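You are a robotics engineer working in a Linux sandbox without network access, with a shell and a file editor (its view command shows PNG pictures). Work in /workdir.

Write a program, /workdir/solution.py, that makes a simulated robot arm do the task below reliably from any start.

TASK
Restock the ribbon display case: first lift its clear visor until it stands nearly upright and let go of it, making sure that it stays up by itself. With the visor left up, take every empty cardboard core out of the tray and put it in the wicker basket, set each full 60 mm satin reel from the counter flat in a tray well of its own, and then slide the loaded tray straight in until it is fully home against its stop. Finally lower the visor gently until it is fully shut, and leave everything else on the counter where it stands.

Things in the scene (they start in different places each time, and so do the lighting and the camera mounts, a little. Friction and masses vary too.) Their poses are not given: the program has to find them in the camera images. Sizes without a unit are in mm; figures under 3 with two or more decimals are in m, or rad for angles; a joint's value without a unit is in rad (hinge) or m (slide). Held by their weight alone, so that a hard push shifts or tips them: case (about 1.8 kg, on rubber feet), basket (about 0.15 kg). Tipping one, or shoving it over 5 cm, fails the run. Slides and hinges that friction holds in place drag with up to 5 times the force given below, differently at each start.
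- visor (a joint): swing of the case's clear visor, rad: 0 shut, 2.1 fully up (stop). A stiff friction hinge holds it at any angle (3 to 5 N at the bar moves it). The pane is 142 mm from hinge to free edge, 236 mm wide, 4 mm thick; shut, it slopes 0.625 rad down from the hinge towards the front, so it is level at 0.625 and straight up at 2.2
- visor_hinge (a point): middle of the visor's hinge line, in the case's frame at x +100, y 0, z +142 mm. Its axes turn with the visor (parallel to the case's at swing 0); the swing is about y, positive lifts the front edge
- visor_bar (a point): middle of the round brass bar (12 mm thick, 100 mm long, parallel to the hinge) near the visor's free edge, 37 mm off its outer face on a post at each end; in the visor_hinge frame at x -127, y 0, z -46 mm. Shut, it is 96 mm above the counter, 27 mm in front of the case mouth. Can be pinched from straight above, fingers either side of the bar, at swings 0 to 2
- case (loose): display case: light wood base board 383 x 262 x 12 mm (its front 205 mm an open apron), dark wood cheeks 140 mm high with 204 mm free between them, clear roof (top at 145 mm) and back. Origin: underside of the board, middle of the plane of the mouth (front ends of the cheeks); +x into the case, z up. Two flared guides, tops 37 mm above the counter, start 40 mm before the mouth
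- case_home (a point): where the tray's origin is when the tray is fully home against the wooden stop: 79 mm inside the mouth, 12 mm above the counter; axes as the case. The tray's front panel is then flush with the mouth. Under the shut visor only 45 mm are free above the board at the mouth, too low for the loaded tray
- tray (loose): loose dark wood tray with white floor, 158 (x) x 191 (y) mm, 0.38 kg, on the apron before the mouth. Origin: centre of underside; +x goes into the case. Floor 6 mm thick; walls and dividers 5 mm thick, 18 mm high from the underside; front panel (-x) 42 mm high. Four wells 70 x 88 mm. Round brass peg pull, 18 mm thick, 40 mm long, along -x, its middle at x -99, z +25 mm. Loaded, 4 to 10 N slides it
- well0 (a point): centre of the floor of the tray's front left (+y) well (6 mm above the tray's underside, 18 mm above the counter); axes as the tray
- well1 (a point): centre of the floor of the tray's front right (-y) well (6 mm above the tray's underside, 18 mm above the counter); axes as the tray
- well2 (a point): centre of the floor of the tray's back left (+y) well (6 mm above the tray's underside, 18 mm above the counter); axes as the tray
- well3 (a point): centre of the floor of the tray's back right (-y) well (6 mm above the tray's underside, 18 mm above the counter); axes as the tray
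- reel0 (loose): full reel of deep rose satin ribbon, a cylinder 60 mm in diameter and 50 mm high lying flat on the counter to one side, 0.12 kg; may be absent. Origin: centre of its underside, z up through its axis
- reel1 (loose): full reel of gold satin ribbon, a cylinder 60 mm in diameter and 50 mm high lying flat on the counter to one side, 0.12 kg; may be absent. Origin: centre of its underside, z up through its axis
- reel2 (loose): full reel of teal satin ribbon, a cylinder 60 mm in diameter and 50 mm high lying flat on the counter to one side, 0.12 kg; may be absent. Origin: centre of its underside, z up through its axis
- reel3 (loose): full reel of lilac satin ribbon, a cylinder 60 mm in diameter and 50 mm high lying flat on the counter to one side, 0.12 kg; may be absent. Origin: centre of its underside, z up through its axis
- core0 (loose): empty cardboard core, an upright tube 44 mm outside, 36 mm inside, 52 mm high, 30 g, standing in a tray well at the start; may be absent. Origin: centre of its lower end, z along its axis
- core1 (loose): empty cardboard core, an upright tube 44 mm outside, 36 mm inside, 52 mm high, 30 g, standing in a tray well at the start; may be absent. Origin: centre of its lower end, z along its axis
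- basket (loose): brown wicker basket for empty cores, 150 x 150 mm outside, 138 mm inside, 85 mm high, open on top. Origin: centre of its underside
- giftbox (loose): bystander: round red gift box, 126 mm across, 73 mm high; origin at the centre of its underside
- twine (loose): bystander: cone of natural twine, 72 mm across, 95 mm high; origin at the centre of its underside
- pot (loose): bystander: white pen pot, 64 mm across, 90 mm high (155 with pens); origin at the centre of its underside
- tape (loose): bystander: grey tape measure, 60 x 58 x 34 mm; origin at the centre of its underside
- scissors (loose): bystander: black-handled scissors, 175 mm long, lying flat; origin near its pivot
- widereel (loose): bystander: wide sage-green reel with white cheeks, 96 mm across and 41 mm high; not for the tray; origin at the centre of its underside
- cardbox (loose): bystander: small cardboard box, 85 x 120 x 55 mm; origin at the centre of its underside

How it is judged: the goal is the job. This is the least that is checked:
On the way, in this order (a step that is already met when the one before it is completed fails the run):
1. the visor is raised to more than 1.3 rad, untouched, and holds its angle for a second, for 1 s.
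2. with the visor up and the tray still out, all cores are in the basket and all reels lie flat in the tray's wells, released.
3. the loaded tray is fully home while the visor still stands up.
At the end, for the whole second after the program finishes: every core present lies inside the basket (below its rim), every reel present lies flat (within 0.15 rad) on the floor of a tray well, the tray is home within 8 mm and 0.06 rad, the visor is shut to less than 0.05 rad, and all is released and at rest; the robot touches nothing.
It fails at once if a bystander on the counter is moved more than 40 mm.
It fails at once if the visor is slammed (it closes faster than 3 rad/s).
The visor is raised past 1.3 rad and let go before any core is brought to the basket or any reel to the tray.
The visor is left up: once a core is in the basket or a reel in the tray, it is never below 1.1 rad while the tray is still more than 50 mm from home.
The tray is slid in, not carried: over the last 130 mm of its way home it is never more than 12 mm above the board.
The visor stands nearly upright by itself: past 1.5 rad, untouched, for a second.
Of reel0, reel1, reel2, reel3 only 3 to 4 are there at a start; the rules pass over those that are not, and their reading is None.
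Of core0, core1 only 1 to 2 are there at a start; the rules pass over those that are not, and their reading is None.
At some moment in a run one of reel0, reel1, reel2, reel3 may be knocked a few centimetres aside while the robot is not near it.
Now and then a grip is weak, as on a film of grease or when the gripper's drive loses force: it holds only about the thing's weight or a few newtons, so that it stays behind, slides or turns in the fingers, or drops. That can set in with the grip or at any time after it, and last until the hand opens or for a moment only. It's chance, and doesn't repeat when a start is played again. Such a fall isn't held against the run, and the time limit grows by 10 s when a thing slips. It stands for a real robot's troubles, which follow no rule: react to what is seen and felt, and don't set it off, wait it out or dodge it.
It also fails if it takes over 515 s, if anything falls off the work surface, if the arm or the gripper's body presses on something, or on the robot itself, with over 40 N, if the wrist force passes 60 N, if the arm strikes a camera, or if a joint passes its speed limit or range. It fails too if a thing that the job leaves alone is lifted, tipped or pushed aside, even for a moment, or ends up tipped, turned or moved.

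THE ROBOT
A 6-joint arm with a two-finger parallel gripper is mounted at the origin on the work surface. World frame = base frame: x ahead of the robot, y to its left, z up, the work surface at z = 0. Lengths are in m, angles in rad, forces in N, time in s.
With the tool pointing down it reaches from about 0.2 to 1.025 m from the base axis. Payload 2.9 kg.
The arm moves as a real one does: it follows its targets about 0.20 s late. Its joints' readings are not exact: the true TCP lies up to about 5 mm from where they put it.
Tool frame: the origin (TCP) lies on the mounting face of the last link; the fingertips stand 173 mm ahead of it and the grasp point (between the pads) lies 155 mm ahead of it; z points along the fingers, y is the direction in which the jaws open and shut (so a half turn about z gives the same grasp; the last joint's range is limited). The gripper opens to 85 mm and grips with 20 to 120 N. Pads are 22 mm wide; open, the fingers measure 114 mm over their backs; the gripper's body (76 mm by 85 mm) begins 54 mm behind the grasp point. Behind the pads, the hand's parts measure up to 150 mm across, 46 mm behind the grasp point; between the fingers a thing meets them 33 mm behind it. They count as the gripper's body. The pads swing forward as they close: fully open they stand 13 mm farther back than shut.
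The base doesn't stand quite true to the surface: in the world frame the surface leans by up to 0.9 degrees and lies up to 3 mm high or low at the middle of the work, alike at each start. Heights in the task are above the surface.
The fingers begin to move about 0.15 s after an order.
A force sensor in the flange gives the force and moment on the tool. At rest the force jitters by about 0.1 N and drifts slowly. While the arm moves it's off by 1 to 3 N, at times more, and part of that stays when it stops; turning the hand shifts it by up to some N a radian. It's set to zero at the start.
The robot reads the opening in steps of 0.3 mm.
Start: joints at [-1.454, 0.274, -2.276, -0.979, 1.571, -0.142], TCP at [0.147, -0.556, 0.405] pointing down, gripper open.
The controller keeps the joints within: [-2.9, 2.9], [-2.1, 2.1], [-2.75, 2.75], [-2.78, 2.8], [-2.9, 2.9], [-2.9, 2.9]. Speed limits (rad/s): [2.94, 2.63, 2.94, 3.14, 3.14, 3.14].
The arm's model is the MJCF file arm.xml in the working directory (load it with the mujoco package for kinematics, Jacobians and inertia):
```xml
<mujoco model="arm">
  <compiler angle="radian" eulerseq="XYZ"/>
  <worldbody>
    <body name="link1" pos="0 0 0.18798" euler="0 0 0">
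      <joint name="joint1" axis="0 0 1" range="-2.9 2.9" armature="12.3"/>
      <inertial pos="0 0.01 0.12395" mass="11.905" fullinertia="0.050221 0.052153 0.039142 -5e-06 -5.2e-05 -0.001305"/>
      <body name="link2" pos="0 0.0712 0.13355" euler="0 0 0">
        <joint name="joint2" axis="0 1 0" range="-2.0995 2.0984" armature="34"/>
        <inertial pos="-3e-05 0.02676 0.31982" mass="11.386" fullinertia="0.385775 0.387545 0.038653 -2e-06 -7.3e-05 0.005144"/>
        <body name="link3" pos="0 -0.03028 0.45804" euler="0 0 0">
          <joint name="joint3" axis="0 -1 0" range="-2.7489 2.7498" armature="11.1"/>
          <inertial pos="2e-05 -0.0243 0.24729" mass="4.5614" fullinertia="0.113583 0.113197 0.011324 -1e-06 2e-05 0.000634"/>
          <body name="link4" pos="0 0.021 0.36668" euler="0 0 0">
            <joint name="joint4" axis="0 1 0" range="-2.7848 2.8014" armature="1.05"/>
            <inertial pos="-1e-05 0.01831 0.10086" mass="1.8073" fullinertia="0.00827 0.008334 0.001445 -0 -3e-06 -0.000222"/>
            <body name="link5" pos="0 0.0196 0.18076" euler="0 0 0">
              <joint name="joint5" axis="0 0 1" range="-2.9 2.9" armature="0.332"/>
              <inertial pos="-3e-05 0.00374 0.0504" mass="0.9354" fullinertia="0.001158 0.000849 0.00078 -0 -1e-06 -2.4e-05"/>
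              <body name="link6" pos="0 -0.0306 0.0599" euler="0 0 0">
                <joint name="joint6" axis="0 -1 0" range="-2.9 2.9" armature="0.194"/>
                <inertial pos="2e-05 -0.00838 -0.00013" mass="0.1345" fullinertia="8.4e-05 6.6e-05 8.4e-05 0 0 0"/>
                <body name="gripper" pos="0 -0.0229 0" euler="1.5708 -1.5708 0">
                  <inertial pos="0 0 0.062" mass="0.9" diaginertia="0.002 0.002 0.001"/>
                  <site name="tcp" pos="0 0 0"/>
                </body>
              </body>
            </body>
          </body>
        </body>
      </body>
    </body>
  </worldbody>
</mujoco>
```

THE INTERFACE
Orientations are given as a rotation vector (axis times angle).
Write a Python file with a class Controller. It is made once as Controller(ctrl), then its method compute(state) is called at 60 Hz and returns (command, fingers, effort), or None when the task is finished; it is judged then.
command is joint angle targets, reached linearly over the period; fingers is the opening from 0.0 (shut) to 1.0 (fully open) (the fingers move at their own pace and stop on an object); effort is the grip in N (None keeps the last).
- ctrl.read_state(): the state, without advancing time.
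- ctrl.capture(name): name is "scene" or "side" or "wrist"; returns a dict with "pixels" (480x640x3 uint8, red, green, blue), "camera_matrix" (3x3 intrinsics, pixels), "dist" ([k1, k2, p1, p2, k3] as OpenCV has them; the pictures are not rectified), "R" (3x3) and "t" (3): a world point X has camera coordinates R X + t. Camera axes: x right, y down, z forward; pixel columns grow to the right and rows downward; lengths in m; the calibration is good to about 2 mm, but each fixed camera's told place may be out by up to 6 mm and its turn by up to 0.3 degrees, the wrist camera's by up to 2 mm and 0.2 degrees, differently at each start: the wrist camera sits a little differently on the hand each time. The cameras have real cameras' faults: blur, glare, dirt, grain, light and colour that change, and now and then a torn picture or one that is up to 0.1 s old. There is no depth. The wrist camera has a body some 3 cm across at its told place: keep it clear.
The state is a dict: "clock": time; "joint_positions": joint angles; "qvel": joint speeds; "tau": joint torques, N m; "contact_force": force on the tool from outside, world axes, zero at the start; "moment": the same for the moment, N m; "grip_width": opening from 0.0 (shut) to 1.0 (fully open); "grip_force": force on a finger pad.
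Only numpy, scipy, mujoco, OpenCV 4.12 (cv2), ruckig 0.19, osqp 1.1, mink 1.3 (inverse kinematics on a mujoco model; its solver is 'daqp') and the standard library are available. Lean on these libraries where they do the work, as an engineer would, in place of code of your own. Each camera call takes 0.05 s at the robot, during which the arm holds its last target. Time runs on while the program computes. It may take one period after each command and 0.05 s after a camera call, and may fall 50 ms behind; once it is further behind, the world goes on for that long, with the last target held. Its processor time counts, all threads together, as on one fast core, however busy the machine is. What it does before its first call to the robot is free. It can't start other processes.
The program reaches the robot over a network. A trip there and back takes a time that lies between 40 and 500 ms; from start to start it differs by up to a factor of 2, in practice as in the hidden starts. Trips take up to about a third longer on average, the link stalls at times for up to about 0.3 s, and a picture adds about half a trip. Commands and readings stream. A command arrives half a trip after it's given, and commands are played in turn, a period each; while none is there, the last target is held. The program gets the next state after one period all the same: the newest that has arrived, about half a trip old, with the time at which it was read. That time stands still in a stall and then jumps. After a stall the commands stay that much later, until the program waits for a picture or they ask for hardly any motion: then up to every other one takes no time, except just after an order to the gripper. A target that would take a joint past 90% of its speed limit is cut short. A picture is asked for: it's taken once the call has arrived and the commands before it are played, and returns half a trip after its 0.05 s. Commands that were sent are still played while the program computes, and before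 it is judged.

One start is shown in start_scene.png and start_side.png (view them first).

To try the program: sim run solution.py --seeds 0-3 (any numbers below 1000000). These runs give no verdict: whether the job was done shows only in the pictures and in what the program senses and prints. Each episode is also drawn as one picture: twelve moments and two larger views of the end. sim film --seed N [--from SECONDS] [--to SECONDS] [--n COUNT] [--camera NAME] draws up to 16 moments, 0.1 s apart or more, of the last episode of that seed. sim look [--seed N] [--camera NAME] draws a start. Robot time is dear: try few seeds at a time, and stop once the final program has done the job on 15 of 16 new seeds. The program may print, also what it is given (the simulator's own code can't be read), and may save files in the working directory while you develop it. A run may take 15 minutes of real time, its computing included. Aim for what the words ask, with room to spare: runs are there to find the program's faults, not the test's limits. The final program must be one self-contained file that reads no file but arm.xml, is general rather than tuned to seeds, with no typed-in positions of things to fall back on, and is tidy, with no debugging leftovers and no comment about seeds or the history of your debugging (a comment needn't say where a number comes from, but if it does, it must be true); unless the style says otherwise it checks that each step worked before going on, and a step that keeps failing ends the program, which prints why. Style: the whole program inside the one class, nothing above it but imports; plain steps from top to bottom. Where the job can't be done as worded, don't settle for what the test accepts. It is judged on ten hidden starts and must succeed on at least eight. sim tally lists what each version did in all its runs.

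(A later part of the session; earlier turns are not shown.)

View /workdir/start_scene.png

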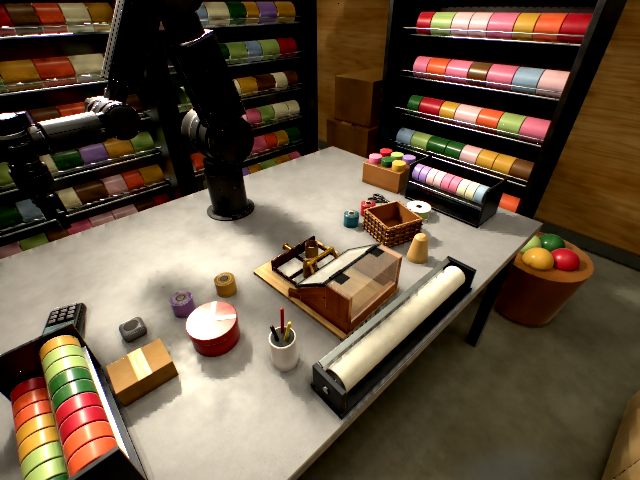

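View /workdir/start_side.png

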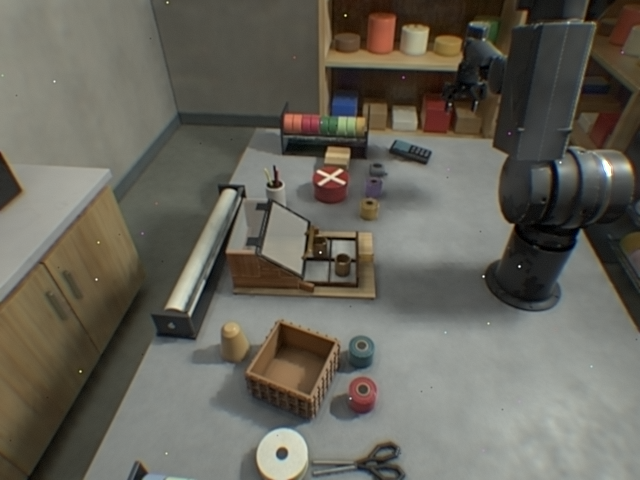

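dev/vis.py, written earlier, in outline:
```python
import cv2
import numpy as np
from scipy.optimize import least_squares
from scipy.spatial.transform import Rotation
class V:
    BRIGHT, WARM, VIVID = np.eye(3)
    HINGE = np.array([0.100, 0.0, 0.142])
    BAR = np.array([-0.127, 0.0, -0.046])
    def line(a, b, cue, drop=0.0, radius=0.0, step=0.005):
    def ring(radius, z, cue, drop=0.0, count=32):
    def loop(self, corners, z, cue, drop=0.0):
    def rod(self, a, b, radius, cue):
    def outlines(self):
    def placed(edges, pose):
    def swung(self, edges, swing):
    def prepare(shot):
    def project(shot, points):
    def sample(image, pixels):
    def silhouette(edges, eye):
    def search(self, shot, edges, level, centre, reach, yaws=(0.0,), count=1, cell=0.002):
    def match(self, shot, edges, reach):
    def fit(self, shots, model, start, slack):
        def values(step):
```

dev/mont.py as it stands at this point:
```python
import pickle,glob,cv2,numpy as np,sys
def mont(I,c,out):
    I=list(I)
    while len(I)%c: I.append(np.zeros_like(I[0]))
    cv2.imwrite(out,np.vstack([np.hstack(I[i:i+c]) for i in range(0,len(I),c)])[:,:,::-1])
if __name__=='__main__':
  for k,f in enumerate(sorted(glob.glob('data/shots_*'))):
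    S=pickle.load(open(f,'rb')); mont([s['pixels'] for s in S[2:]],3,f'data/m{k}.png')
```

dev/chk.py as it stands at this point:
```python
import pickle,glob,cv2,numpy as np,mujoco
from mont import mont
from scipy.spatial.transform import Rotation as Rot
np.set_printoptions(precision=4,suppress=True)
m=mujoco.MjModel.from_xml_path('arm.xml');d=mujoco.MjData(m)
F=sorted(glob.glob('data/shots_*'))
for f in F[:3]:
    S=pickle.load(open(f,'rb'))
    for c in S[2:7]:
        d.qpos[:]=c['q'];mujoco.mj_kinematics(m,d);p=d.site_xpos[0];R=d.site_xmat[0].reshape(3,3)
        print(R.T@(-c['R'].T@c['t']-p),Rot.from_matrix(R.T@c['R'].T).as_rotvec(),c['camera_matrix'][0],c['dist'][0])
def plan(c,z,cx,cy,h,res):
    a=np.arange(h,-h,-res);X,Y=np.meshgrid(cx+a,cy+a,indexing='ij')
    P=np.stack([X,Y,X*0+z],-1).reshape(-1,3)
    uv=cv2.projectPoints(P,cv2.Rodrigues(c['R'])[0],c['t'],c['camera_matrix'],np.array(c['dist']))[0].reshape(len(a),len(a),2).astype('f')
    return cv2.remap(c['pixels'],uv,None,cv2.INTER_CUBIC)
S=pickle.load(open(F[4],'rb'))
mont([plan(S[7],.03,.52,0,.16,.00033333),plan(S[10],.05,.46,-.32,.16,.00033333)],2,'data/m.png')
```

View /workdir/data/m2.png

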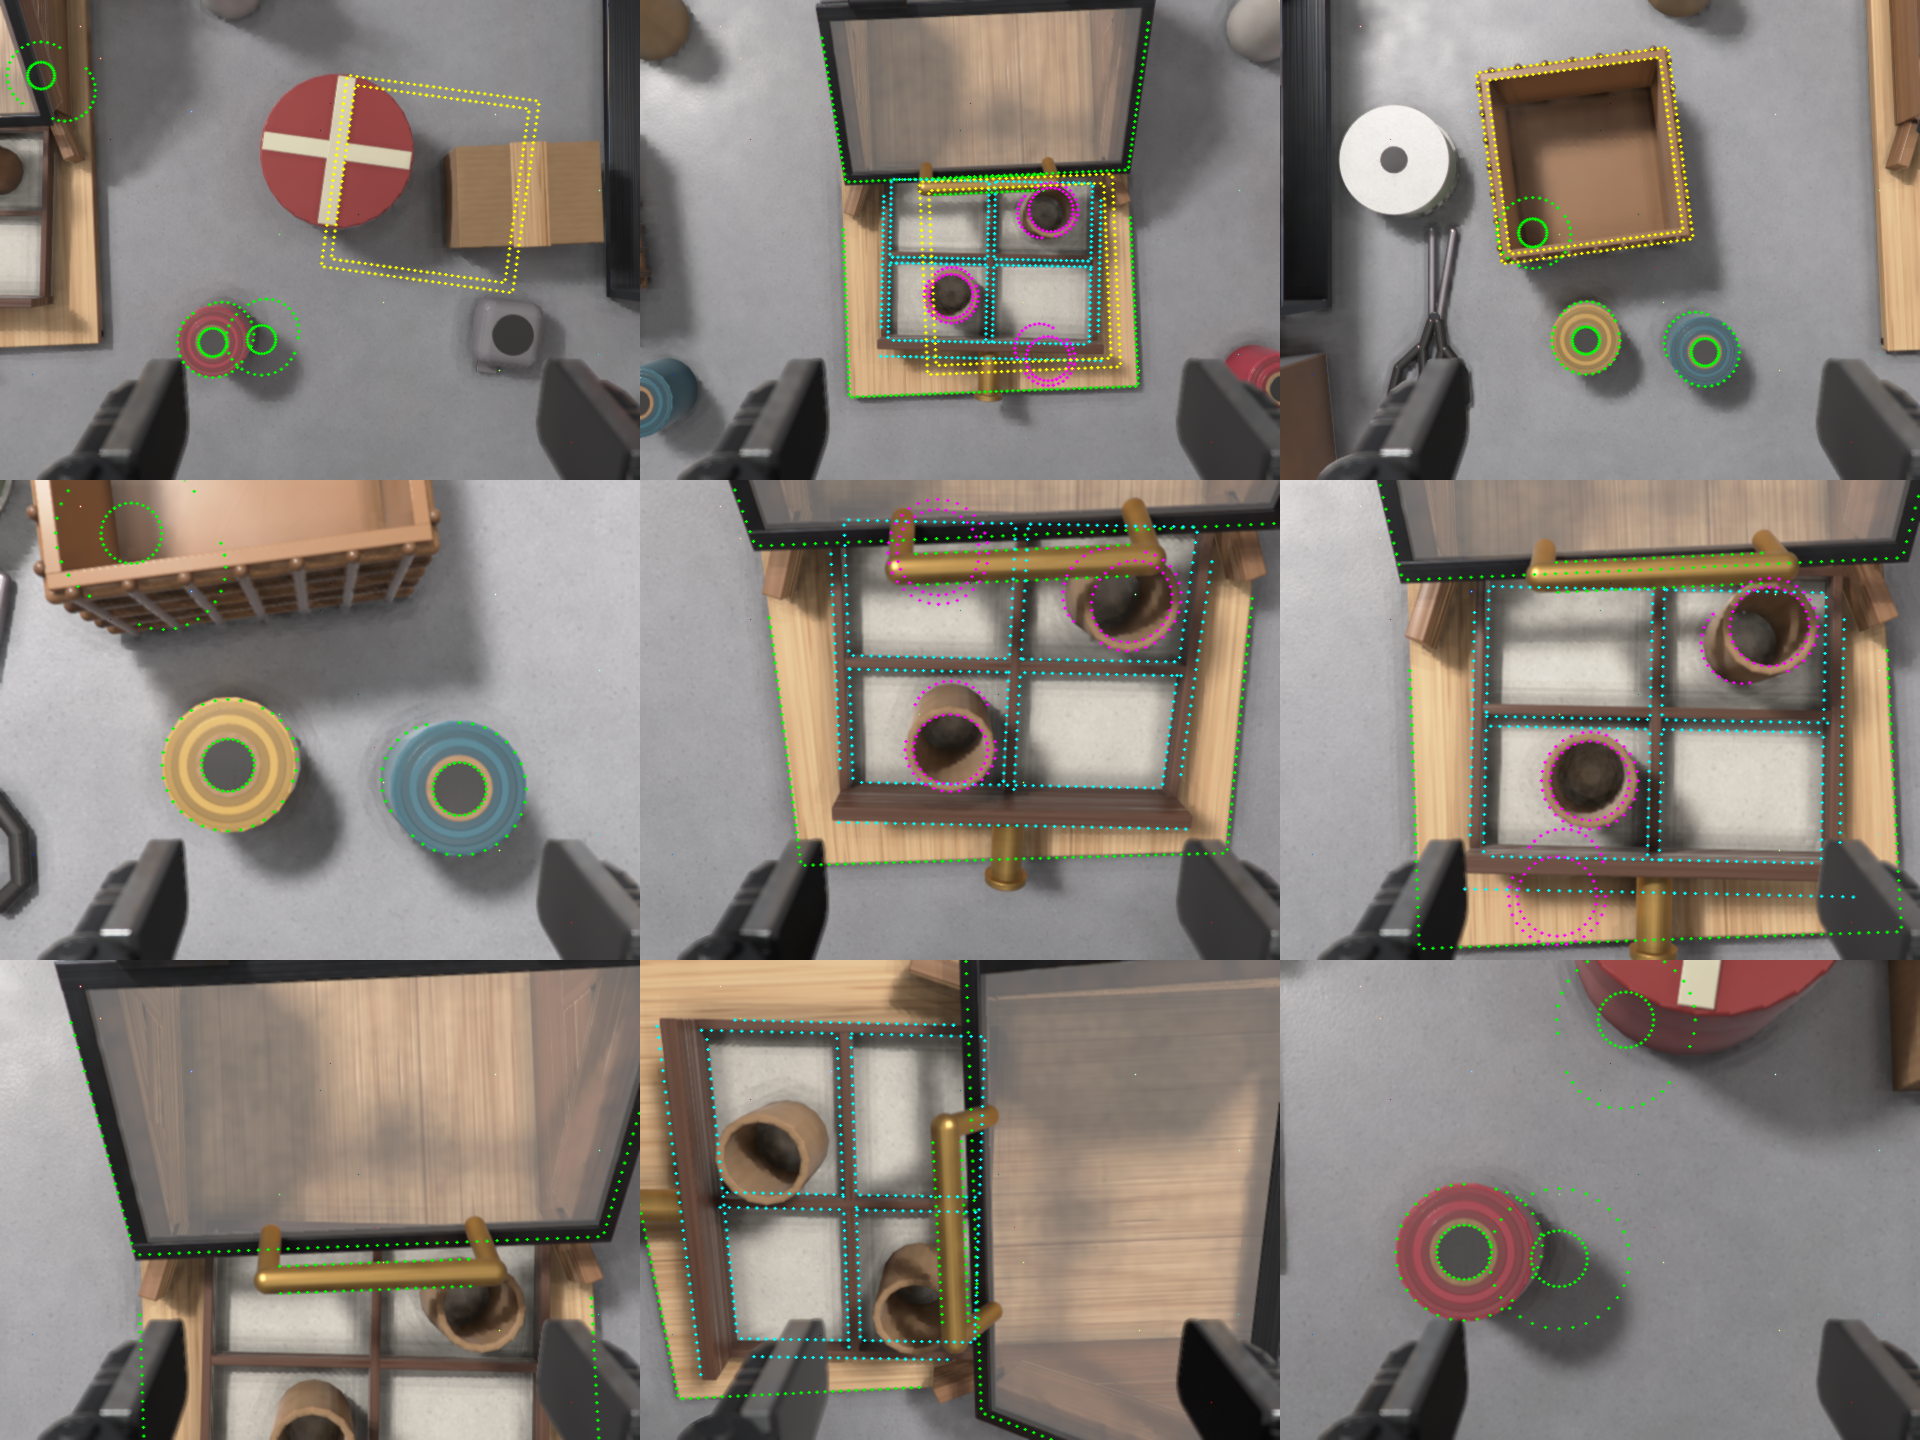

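```bash
cd /workdir; cat > dev/t2.py <<'E'
import pickle,glob,time
from vis import *
from mont import mont
np.set_printoptions(precision=4,suppress=True,linewidth=150)
v=V();v.outlines();B,W,S_=np.eye(3)
F=sorted(glob.glob('data/shots_*'))
def tray(x):
    a,d,c,h,yo,g=x[4:]
    P=[]
    for x0,x1 in ((a,-.0025-g),(.0025+g,d)):
        for y0,y1 in ((-yo,-.0025-g),(.0025+g,yo)):
            cs=[(x0,y0),(x0,y1),(x1,y1),(x1,y0)]
            for p,q in zip(cs,cs[1:]+cs[:1]):
                if p[0]==q[0]==a: continue
                P.append(v.line((*p,.018),(*q,.018),.5*(W-B),.012,step=np.linalg.norm(np.subtract(p,q))/14))
    P.append(v.line((c,.095,h),(c,-.095,h),-B,.0))
    P.append(v.line((a,-.088,.018),(a,.088,.018),.5*(W-B),.012))
    return v.placed(np.vstack(P),x[:4])
def case(x):
    L,wd,bx,bz=x[6:]
    tip = L * np.array([-np.cos(0.625), 0, -np.sin(0.625)])+.002*np.array([-np.sin(.625),0,np.cos(.625)]); side=np.array([0,wd,0])
    fe=np.vstack([v.line(0.15*tip + side, tip + side, -B,step=L/30), v.line(tip + side, tip - side, -B,step=wd/20), v.line(tip - side, 0.15*tip - side, -B,step=L/30)])
    return v.placed(np.vstack([v.board,v.swung(v.placed(v.bar_edges,np.array([bx,0,bz,0])),0),v.swung(fe,0)]),x[:6])
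for k,f in enumerate(F):
    S=[v.prepare(s) for s in pickle.load(open(f,'rb'))[2:]]
    sc,p=v.search(S[1],v.board,0,np.array([.65,0]),.15,np.arange(-.5,.5,.025))[0]
    c,su=v.fit([S[i] for i in [1,4,5,6]],case,np.r_[p,0,0,.145,.12,0,0],[.01,.01,.005,.05,.01,.01,.003,.003,.003,.003]);print('case',c,su)
    sc,p=v.search(S[1],v.tray_edges,.009,c[:2]-[.1,0],.06,c[3]+np.arange(-.3,.3,.03))[0]
    t,su=v.fit([S[i] for i in [1,4,5]],tray,np.r_[p,-.0725,.0725,-.082,.042,.0905,0],[.01,.01,.005,.05]+[.003]*6);print('tray',t,su)
    for a,b in ((0,8),(2,3)):
        sc,p=v.search(S[b],v.reel_edges,0,S[b]['eye'],.28)[0]
        m=lambda x:v.placed(v.ring(x[4],.05,-.5*(B+W)),x[:4])
        print('reel',v.fit([S[a],S[b]],m,np.r_[p,.0115],[.01,.01,.01,0,.002]))
    if k==4:
        I=[]
        for i in (4,5,7):
            X,Y=np.meshgrid(np.arange(.1,-.14,-.00025),np.arange(.11,-.05,-.00025),indexing='ij')
            for z in (.018,):
                P=np.dstack([X,Y,0*X+z])@Rotation.from_euler('z',t[3]).as_matrix().T+t[:3]
                im=v.sample(S[i]['pixels'],v.project(S[i],P)); im[::40,::4]=(0,255,0); I.append(im)
        mont(I,3,'data/m.png')
E
python dev/t2.py
```

View /workdir/data/m.png

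```text
case [ 0.6319 -0.0155 -0.0062 -0.1453  0.0166  0.0021  0.1439  0.1205  0.0002  0.0007] 0.8617164746369466
tray [ 0.5568 -0.0025  0.0165 -0.2152 -0.0754  0.0696 -0.0805  0.0323  0.0898 -0.0007] 0.6997628098646343
reel (array([ 0.4252, -0.2705,  0.0076,  0.    ,  0.0109]), np.float64(1.0))
reel (array([0.4318, 0.2764, 0.0004, 0.    , 0.0111]), np.float64(1.0))
case [ 0.6174 -0.012  -0.0039 -0.1394  0.0108 -0.0067  0.1437  0.1191  0.0003 -0.0002] 0.8984897105010239
tray [ 0.5416  0.0045  0.0104 -0.2203 -0.0724  0.0681 -0.0802  0.0406  0.0908 -0.0003] 0.4938789815501715
reel (array([ 0.4315, -0.2768,  0.0042,  0.    ,  0.0112]), np.float64(1.0))
reel (array([0.4334, 0.2798, 0.0007, 0.    , 0.011 ]), np.float64(1.0))
case [ 0.6118 -0.015  -0.0028  0.0397  0.01   -0.0047  0.1426  0.1186  0.0011  0.0006] 0.9238500106665823
tray [ 0.5248 -0.0217 -0.005  -0.0171 -0.0743  0.075  -0.0866  0.0409  0.0947 -0.0002] 0.4924693074236488
reel (array([ 0.4188, -0.2632,  0.0086,  0.    ,  0.0111]), np.float64(1.0))
reel (array([0.4212, 0.3791, 0.0034, 0.    , 0.0109]), np.float64(1.0))
case [ 0.626   0.0358 -0.0033  0.1708  0.0087  0.005   0.1434  0.1194  0.001  -0.0006] 0.8320132006104057
tray [ 0.5483  0.0208  0.0119  0.1572 -0.0772  0.0705 -0.0805  0.0385  0.0899 -0.0003] 0.6291474140316355
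reel (array([ 0.4376, -0.2599,  0.0069,  0.    ,  0.0111]), np.float64(1.0))
reel (array([0.429 , 0.3742, 0.0042, 0.    , 0.0108]), np.float64(1.0))
case [ 0.6394  0.0237 -0.004  -0.0699  0.0073 -0.0044  0.1431  0.1193  0.0009 -0.0014] 0.9379240398988817
tray [ 0.5581  0.0266  0.0095 -0.1508 -0.073   0.072  -0.0805  0.0402  0.0903  0.    ] 0.7827362086206789
reel (array([ 0.4337, -0.3732,  0.0025,  0.    ,  0.0111]), np.float64(1.0))
reel (array([0.4103, 0.2753, 0.0011, 0.    , 0.011 ]), np.float64(1.0))
```

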